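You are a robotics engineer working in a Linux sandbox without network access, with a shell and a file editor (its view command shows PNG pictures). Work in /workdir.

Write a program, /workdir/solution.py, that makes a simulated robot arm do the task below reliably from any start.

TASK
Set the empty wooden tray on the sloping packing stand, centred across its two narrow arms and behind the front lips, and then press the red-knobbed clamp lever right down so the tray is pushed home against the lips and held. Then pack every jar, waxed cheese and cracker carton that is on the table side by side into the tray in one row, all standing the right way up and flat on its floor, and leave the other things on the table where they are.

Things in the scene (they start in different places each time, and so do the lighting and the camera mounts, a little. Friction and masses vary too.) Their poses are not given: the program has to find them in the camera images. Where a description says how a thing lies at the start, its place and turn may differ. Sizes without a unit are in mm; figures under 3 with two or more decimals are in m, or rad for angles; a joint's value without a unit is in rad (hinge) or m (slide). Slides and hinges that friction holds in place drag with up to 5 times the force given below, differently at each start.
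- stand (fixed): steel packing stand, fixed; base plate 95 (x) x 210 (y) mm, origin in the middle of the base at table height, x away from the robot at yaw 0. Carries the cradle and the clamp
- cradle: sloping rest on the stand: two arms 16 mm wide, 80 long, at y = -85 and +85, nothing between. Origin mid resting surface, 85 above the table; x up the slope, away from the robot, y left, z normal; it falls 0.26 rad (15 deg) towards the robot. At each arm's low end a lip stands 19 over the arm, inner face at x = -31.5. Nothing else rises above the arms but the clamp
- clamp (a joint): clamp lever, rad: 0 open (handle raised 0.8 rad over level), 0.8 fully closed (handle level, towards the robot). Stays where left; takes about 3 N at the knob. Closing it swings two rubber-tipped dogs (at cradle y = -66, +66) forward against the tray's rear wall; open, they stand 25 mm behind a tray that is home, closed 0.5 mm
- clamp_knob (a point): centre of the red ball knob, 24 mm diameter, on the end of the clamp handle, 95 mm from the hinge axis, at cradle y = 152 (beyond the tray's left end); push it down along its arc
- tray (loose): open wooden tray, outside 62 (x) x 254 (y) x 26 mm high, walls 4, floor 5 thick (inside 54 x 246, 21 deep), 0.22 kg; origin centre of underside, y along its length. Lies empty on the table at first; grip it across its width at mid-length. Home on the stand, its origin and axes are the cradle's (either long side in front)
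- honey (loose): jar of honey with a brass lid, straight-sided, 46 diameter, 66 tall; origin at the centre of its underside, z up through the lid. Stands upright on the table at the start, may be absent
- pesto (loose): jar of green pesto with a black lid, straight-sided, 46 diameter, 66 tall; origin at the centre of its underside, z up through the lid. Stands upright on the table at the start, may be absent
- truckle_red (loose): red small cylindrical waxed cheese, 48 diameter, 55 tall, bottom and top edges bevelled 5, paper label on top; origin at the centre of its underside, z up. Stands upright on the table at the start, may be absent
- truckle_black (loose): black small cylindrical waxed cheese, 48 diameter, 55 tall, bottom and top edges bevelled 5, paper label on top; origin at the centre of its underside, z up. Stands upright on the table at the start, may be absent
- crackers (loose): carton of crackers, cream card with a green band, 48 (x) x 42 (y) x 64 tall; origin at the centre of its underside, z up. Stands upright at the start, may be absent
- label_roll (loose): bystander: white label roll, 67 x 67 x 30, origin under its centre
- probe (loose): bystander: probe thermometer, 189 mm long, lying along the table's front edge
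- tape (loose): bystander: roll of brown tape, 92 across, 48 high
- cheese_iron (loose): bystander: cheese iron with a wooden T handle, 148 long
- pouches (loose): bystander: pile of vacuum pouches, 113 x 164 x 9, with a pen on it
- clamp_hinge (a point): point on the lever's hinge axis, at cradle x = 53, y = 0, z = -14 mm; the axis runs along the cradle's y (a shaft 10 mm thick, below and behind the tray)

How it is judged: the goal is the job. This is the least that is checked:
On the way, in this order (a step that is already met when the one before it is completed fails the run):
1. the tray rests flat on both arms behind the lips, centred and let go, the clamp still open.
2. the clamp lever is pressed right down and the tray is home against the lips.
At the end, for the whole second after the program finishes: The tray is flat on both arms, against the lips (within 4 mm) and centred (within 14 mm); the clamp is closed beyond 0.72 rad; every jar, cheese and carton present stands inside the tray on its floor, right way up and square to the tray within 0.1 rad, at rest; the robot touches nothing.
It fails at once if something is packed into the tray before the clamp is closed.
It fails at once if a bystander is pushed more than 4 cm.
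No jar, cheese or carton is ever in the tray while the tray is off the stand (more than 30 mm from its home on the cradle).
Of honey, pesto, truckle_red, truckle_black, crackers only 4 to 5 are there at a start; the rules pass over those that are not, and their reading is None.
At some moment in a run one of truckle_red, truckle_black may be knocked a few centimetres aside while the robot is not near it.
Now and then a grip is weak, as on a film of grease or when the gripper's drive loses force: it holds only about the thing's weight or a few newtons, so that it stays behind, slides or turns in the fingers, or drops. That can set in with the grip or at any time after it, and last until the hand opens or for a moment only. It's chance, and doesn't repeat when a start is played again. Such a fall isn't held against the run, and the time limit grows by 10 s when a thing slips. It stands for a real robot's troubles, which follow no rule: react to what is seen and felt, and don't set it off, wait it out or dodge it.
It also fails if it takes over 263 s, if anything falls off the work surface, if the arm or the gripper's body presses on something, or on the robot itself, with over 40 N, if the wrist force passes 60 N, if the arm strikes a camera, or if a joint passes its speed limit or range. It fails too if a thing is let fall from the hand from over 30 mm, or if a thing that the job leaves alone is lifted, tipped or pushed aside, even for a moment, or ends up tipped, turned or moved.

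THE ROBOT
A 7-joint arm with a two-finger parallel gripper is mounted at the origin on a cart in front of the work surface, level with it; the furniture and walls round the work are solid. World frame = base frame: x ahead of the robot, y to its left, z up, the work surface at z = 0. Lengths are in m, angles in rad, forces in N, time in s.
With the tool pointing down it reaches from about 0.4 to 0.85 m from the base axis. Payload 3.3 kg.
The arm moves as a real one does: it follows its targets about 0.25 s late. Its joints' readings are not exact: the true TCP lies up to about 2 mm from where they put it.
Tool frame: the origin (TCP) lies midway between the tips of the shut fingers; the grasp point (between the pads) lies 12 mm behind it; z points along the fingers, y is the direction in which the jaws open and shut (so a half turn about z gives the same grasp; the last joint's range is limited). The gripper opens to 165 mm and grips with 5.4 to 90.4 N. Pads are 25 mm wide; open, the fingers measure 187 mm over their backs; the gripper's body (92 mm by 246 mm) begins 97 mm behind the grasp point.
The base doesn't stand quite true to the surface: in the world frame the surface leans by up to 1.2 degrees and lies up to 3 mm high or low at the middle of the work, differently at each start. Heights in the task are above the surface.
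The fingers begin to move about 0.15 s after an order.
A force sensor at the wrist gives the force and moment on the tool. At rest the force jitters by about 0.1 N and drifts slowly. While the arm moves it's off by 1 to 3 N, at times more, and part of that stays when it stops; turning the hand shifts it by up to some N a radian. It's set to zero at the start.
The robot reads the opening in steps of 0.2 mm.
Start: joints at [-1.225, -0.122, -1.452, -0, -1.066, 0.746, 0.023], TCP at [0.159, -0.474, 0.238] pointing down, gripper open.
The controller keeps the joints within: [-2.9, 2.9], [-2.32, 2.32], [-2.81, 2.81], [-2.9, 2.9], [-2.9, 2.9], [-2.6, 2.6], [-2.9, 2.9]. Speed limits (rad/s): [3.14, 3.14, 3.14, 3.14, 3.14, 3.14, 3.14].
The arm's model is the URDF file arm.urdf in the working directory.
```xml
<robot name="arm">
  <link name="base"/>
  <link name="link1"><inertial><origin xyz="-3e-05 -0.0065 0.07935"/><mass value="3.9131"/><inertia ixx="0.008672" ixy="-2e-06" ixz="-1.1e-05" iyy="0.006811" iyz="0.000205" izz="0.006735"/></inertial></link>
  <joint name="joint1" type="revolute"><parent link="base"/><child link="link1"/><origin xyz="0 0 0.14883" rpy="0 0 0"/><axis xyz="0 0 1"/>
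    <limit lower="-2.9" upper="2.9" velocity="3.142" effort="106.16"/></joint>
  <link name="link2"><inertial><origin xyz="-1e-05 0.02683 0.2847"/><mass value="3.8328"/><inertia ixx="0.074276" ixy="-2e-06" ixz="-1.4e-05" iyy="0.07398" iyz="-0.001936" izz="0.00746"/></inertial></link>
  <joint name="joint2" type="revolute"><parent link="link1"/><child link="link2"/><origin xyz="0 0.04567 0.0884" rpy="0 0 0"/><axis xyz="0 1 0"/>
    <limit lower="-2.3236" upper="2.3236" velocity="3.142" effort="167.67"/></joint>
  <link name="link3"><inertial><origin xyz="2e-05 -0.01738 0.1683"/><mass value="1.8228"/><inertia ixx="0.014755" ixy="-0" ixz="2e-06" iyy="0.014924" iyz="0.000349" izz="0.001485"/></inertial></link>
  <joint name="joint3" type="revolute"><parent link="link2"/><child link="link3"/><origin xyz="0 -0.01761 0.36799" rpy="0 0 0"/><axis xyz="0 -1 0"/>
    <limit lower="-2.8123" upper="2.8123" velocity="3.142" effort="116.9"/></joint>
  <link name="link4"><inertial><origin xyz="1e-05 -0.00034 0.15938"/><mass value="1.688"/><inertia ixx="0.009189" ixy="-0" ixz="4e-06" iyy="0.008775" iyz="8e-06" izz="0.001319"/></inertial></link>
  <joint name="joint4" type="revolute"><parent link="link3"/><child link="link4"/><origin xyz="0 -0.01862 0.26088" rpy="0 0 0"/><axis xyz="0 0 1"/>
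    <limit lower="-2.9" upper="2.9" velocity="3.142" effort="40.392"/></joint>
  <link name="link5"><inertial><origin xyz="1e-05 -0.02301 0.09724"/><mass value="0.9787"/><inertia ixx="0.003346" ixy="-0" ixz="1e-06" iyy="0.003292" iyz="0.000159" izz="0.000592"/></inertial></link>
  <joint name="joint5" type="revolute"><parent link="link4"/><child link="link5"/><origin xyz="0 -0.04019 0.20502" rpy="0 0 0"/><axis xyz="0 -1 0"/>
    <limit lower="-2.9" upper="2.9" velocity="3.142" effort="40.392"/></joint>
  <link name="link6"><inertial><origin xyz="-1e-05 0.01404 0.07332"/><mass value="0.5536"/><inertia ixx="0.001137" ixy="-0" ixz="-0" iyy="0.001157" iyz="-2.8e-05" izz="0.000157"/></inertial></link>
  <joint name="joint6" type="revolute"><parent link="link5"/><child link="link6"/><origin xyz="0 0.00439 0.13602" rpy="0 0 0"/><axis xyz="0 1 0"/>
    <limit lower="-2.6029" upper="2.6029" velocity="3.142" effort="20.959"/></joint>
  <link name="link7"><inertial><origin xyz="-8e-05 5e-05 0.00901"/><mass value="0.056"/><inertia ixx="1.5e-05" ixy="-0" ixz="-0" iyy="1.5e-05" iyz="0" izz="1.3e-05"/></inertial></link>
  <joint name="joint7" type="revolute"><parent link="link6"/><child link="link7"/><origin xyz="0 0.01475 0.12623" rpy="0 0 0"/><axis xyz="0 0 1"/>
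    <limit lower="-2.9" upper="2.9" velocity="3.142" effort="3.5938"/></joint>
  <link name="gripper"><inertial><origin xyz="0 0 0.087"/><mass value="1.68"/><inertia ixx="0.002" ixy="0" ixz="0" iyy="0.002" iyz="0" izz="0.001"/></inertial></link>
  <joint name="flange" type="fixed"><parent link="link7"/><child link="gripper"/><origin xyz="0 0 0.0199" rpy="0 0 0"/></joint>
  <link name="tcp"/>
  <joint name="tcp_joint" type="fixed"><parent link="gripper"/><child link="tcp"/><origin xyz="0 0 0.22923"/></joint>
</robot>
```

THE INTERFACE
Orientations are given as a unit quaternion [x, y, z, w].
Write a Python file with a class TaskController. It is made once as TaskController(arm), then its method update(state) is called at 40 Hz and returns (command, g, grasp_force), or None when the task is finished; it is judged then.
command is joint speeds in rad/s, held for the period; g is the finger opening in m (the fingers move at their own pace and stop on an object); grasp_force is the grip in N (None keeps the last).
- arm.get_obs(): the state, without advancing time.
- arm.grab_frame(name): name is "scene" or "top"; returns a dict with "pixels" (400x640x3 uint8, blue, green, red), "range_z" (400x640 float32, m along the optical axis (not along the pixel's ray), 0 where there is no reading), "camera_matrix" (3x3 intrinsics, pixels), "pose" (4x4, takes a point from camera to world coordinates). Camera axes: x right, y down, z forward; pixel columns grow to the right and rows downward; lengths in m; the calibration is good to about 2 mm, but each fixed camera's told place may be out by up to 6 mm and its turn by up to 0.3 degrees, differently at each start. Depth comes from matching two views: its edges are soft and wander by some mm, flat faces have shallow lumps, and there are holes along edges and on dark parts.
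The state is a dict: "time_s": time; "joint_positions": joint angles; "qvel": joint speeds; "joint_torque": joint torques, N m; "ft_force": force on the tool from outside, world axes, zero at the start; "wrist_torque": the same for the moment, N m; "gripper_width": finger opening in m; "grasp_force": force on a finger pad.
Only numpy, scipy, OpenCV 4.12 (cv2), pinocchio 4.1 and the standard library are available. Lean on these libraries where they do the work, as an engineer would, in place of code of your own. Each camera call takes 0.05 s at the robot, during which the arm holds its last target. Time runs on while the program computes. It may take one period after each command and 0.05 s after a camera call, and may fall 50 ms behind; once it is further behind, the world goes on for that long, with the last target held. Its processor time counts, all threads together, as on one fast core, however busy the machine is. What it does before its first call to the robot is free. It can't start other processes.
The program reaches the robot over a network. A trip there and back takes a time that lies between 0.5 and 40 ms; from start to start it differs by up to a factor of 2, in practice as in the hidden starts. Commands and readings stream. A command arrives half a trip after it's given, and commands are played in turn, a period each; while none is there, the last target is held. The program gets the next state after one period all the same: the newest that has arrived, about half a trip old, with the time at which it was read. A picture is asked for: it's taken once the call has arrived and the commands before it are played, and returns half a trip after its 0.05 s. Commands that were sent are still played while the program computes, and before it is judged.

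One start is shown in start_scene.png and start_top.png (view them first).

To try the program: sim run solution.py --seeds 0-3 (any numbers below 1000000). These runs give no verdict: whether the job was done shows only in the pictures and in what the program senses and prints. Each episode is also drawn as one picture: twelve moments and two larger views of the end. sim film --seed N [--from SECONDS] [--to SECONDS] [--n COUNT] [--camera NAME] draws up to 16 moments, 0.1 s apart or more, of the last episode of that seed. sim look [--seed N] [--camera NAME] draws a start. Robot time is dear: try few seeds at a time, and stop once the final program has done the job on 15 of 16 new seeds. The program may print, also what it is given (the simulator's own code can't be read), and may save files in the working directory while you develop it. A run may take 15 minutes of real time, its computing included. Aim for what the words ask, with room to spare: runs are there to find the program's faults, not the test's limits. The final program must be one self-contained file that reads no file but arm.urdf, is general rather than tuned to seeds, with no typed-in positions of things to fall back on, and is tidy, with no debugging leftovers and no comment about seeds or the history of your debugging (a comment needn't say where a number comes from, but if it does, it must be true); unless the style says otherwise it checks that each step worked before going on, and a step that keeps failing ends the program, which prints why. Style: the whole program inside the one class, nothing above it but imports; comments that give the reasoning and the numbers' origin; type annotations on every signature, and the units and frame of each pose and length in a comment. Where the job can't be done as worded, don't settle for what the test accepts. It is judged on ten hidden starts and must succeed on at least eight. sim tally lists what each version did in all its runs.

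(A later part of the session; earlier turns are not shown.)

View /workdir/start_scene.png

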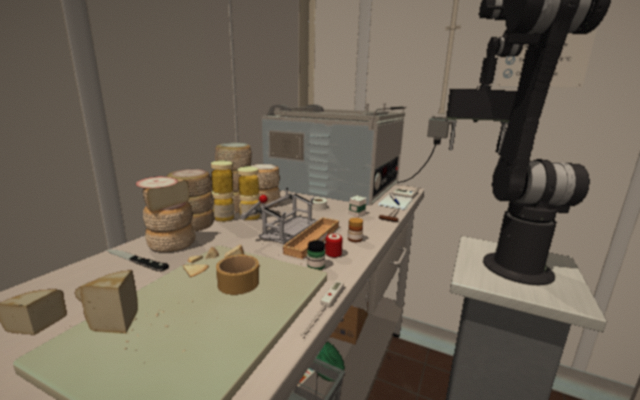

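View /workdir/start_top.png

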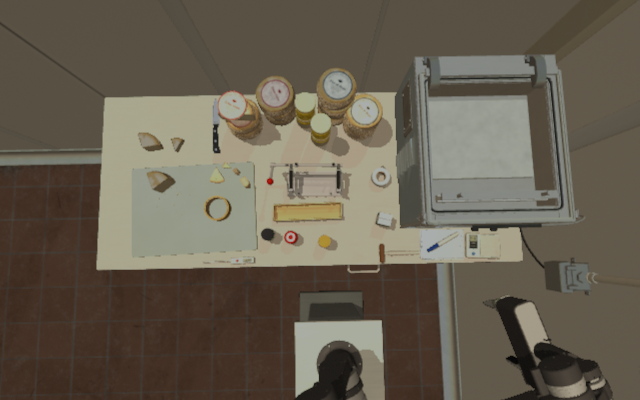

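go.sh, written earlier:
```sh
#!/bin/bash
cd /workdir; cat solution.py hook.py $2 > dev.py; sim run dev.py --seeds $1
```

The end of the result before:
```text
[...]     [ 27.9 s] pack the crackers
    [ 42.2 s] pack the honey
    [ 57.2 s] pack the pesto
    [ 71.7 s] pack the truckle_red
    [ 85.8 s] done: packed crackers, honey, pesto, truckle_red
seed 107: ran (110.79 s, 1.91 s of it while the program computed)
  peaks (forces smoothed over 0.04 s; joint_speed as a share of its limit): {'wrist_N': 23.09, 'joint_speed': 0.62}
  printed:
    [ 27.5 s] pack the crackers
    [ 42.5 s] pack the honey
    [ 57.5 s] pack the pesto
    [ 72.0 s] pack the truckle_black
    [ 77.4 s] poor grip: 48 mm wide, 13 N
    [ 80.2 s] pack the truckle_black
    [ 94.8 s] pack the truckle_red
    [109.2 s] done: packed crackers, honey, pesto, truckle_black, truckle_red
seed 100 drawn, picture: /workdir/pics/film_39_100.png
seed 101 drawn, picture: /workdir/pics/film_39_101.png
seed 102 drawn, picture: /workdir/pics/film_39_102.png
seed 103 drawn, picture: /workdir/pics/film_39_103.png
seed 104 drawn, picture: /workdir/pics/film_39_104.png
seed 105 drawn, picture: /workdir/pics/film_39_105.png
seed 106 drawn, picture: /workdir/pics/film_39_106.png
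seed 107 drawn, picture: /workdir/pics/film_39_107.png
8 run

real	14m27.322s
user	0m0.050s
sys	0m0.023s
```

```bash
cd /workdir; sim run solution.py --seeds 108-115 | grep -v drawn; cat > m.py <<'E'
import cv2,glob,numpy as np
for n,S in enumerate((range(100,108),range(108,116))):
    T=[]
    for s in S:
        im=cv2.imread(glob.glob(f'pics/film_*_{s}.png')[0])
        a=cv2.resize(im[810:990,160:520],None,fx=1.7,fy=1.7,interpolation=cv2.INTER_CUBIC)
        b=cv2.resize(im[850:970,785:925],(357,306),interpolation=cv2.INTER_CUBIC)
        t=np.hstack([a,b]);cv2.putText(t,str(s),(5,25),0,.8,(255,0,0),2);T.append(t)
    cv2.imwrite(f'pics/end{n}.png',np.vstack([np.hstack(T[i:i+2]) for i in range(0,8,2)]))
E
python3 m.py; sim tally
```

View /workdir/pics/end0.png

View /workdir/pics/end1.png

```text
seed 108: ran (101.11 s, 1.93 s of it while the program computed)
  peaks (forces smoothed over 0.04 s; joint_speed as a share of its limit): {'wrist_N': 24.39, 'joint_speed': 0.6}
  printed:
    [ 27.6 s] pack the crackers
    [ 41.8 s] pack the honey
    [ 56.2 s] pack the pesto
    [ 70.9 s] pack the truckle_black
    [ 85.1 s] pack the truckle_red
    [ 99.5 s] done: packed crackers, honey, pesto, truckle_black, truckle_red
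seed 109: ran (87.79 s, 1.82 s of it while the program computed)
  peaks (forces smoothed over 0.04 s; joint_speed as a share of its limit): {'wrist_N': 23.01, 'joint_speed': 0.57}
  printed:
    [ 28.2 s] pack the crackers
    [ 42.5 s] pack the honey
    [ 57.2 s] pack the truckle_black
    [ 71.4 s] pack the truckle_red
    [ 86.2 s] done: packed crackers, honey, truckle_black, truckle_red
seed 110: ran (102.54 s, 2.01 s of it while the program computed)
  peaks (forces smoothed over 0.04 s; joint_speed as a share of its limit): {'wrist_N': 22.96, 'joint_speed': 0.59}
  printed:
    [ 27.7 s] pack the crackers
    [ 42.9 s] pack the honey
    [ 57.4 s] pack the pesto
    [ 72.2 s] pack the truckle_black
    [ 86.4 s] pack the truckle_red
    [100.9 s] done: packed crackers, honey, pesto, truckle_black, truckle_red
seed 111: ran (118.54 s, 2.83 s of it while the program computed)
  peaks (forces smoothed over 0.04 s; joint_speed as a share of its limit): {'wrist_N': 22.75, 'joint_speed': 0.59}
  printed:
    [  9.8 s] poor grip: 62 mm wide, 17 N
    [ 12.7 s] the tray is not seated on the stand
    [ 35.9 s] pack the crackers
    [ 50.1 s] pack the crackers
    [ 64.9 s] pack the honey
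    [ 79.7 s] pack the pesto
    [ 85.2 s] poor grip: 46 mm wide, 9 N
    [ 88.0 s] pack the pesto
    [102.7 s] pack the truckle_red
    [116.9 s] done: packed crackers, honey, pesto, truckle_red
seed 112: ran (104.01 s, 2.36 s of it while the program computed)
  peaks (forces smoothed over 0.04 s; joint_speed as a share of its limit): {'wrist_N': 23.08, 'joint_speed': 0.58}
  printed:
    [ 28.2 s] pack the crackers
    [ 43.2 s] pack the honey
    [ 58.0 s] pack the pesto
    [ 72.8 s] pack the truckle_black
    [ 87.5 s] pack the truckle_red
    [102.3 s] done: packed crackers, honey, pesto, truckle_black, truckle_red
seed 113: ran (88.63 s, 1.48 s of it while the program computed)
  peaks (forces smoothed over 0.04 s; joint_speed as a share of its limit): {'wrist_N': 23.49, 'joint_speed': 0.59}
  printed:
    [ 28.2 s] pack the crackers
    [ 42.9 s] pack the honey
    [ 57.5 s] pack the pesto
    [ 72.4 s] pack the truckle_black
    [ 87.0 s] done: packed crackers, honey, pesto, truckle_black
seed 114: ran (116.72 s, 3.01 s of it while the program computed)
  peaks (forces smoothed over 0.04 s; joint_speed as a share of its limit): {'wrist_N': 24.07, 'joint_speed': 0.64}
  printed:
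    [ 27.6 s] pack the crackers
    [ 42.2 s] pack the crackers
    [ 57.4 s] pack the honey
    [ 71.9 s] pack the pesto
    [ 86.5 s] pack the truckle_black
    [100.9 s] pack the truckle_red
    [115.1 s] done: packed crackers, honey, pesto, truckle_black, truckle_red
seed 115: ran (88.6 s, 1.93 s of it while the program computed)
  peaks (forces smoothed over 0.04 s; joint_speed as a share of its limit): {'wrist_N': 23.0, 'joint_speed': 0.6}
  printed:
    [ 27.9 s] pack the crackers
    [ 43.2 s] pack the pesto
    [ 57.8 s] pack the truckle_black
    [ 72.2 s] pack the truckle_red
    [ 86.9 s] done: packed crackers, pesto, truckle_black, truckle_red
8 run
version 1, cap.py: 8 runs, on seeds 0-7; peak wrist force 0 N, highest fall 0 mm, largest shift of a thing to be left alone 0 mm
version 2, exp1.py: 1 runs, on seeds 0; peak wrist force 11 N, highest fall 0 mm, largest shift of a thing to be left alone 0 mm
version 3, dev.py: 2 runs, on seeds 0-1; peak wrist force 15 N, highest fall 0 mm, largest shift of a thing to be left alone 0 mm
version 4, dev.py: 4 runs, on seeds 1-4; peak wrist force 24 N, highest fall 0 mm, largest shift of a thing to be left alone 0 mm
version 5, dev.py: 4 runs, on seeds 5-8; peak wrist force 24 N, highest fall 107 mm, largest shift of a thing to be left alone 0 mm
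version 6, dev.py: 4 runs, on seeds 9-12; peak wrist force 34 N, highest fall 77 mm, largest shift of a thing to be left alone 0 mm
version 7, dev.py: 6 runs, on seeds 13-18; peak wrist force 24 N, highest fall 0 mm, largest shift of a thing to be left alone 0 mm
version 8, dev.py: 1 runs, on seeds 18; peak wrist force 23 N, highest fall 0 mm, largest shift of a thing to be left alone 0 mm
version 9, dev.py: 1 runs, on seeds 18; peak wrist force 23 N, highest fall 0 mm, largest shift of a thing to be left alone 0 mm
version 10, solution.py as it stands: 16 runs, on seeds 100-115; peak wrist force 24 N, highest fall 0 mm, largest shift of a thing to be left alone 0 mm
```

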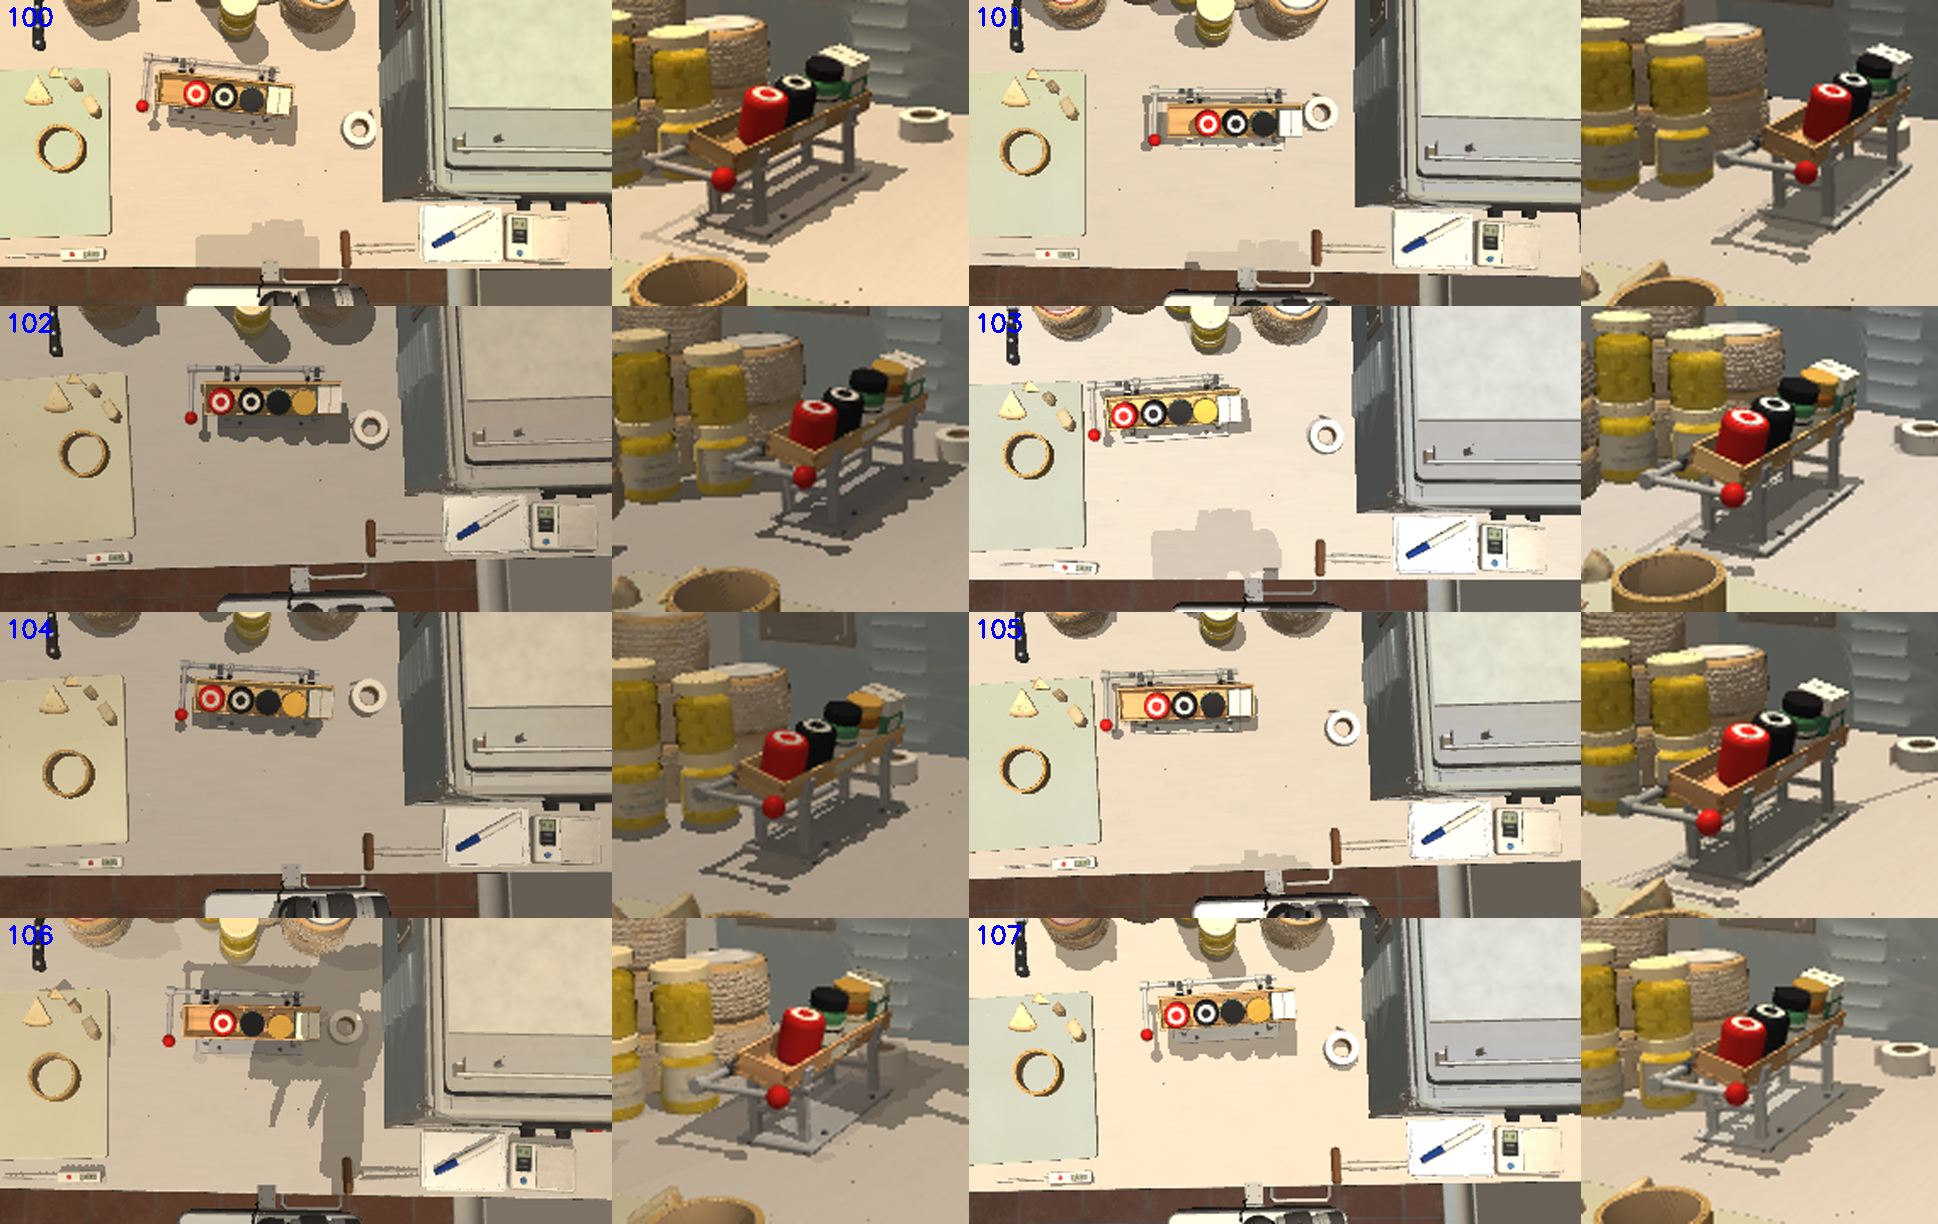

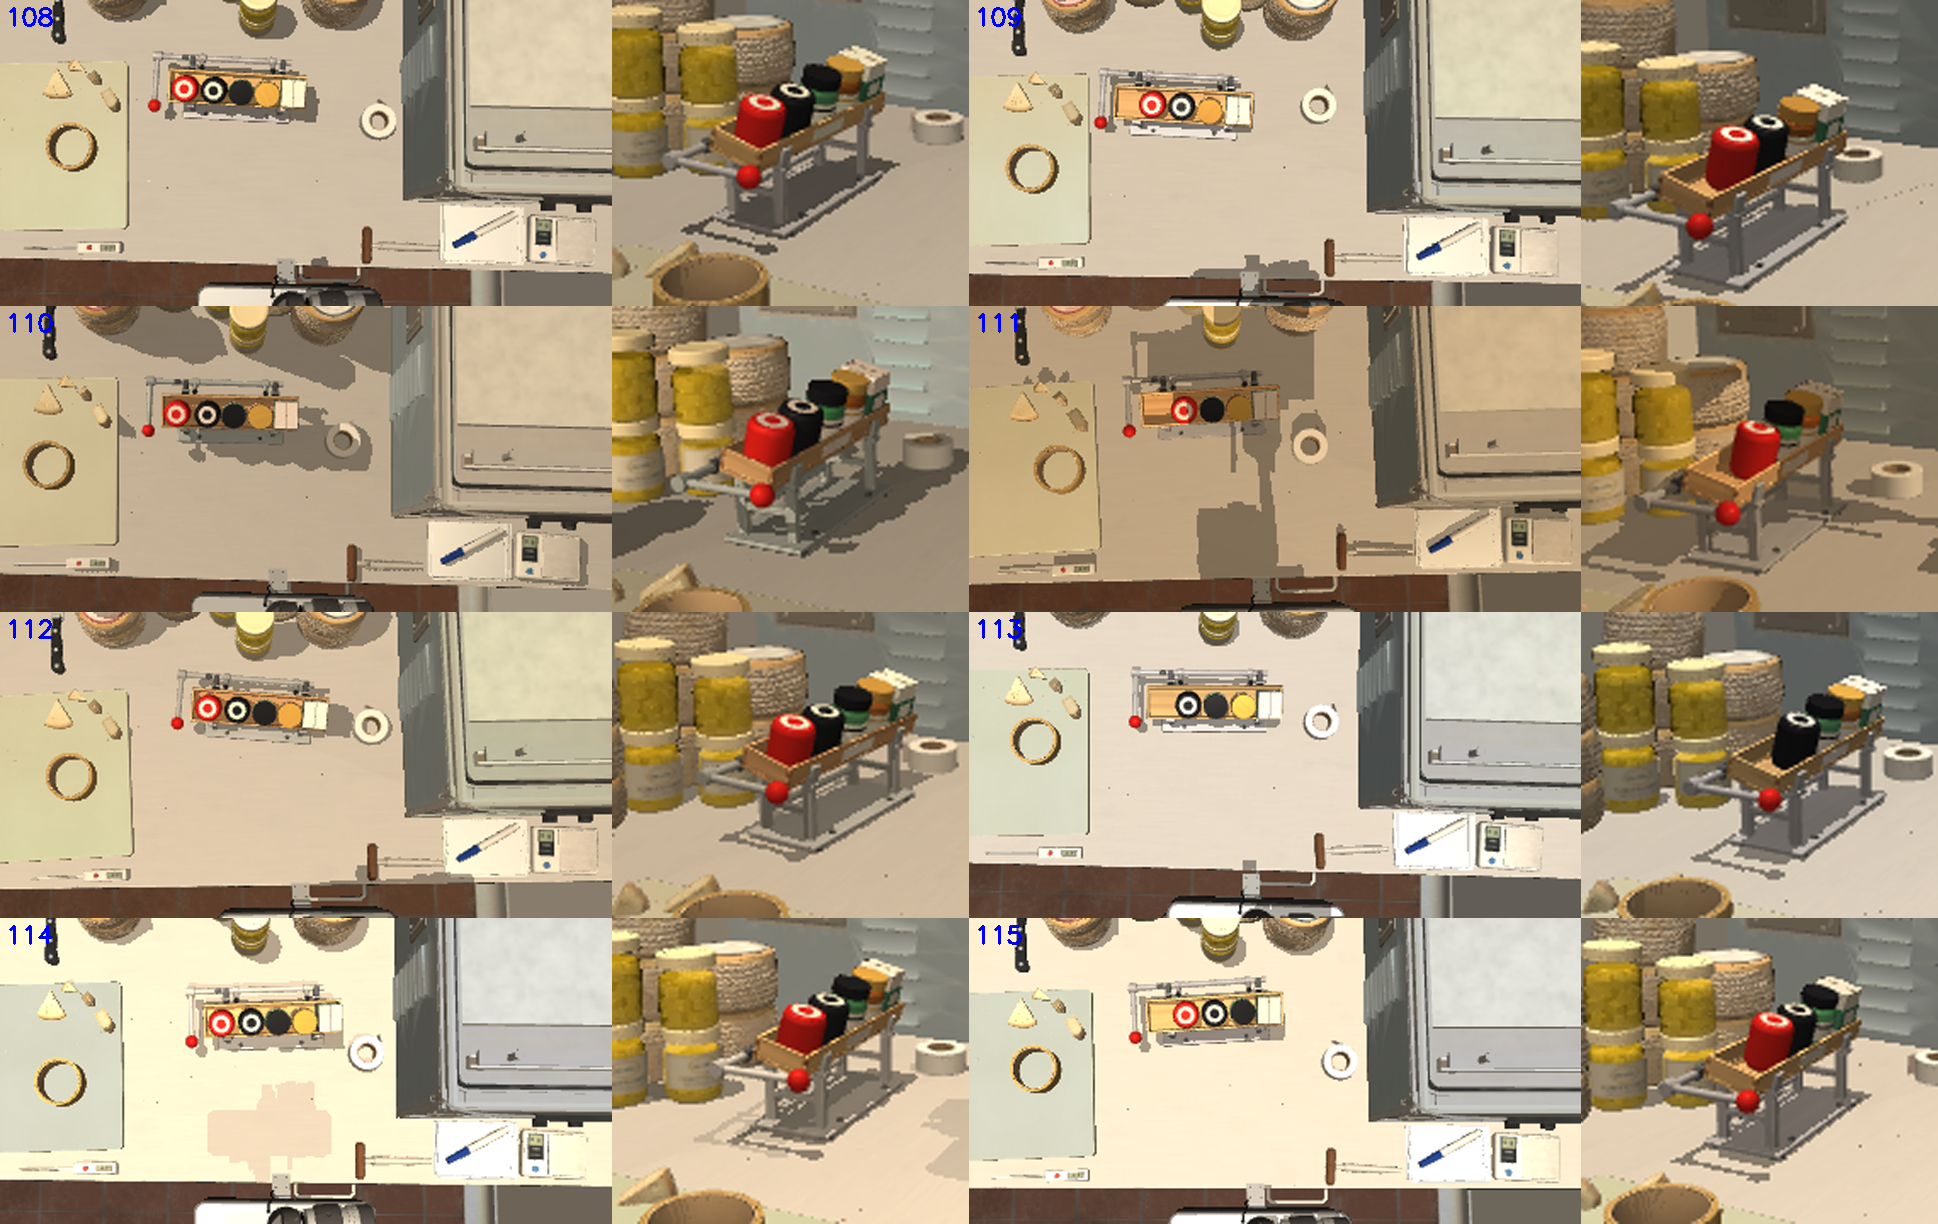

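```bash
cd /workdir; rm -rf data __pycache__ cap.py exp1.py v[1-7].py off.py off[2-7].py inj.py inj[23].py hook.py dev.py go.sh ed.py lg.py rl.py m.py; ls; sim tally | tail -1
```

```text
arm.urdf
pics
solution.py
start_scene.png
start_top.png
version 10, solution.py as it stands: 16 runs, on seeds 100-115; peak wrist force 24 N, highest fall 0 mm, largest shift of a thing to be left alone 0 mm
```

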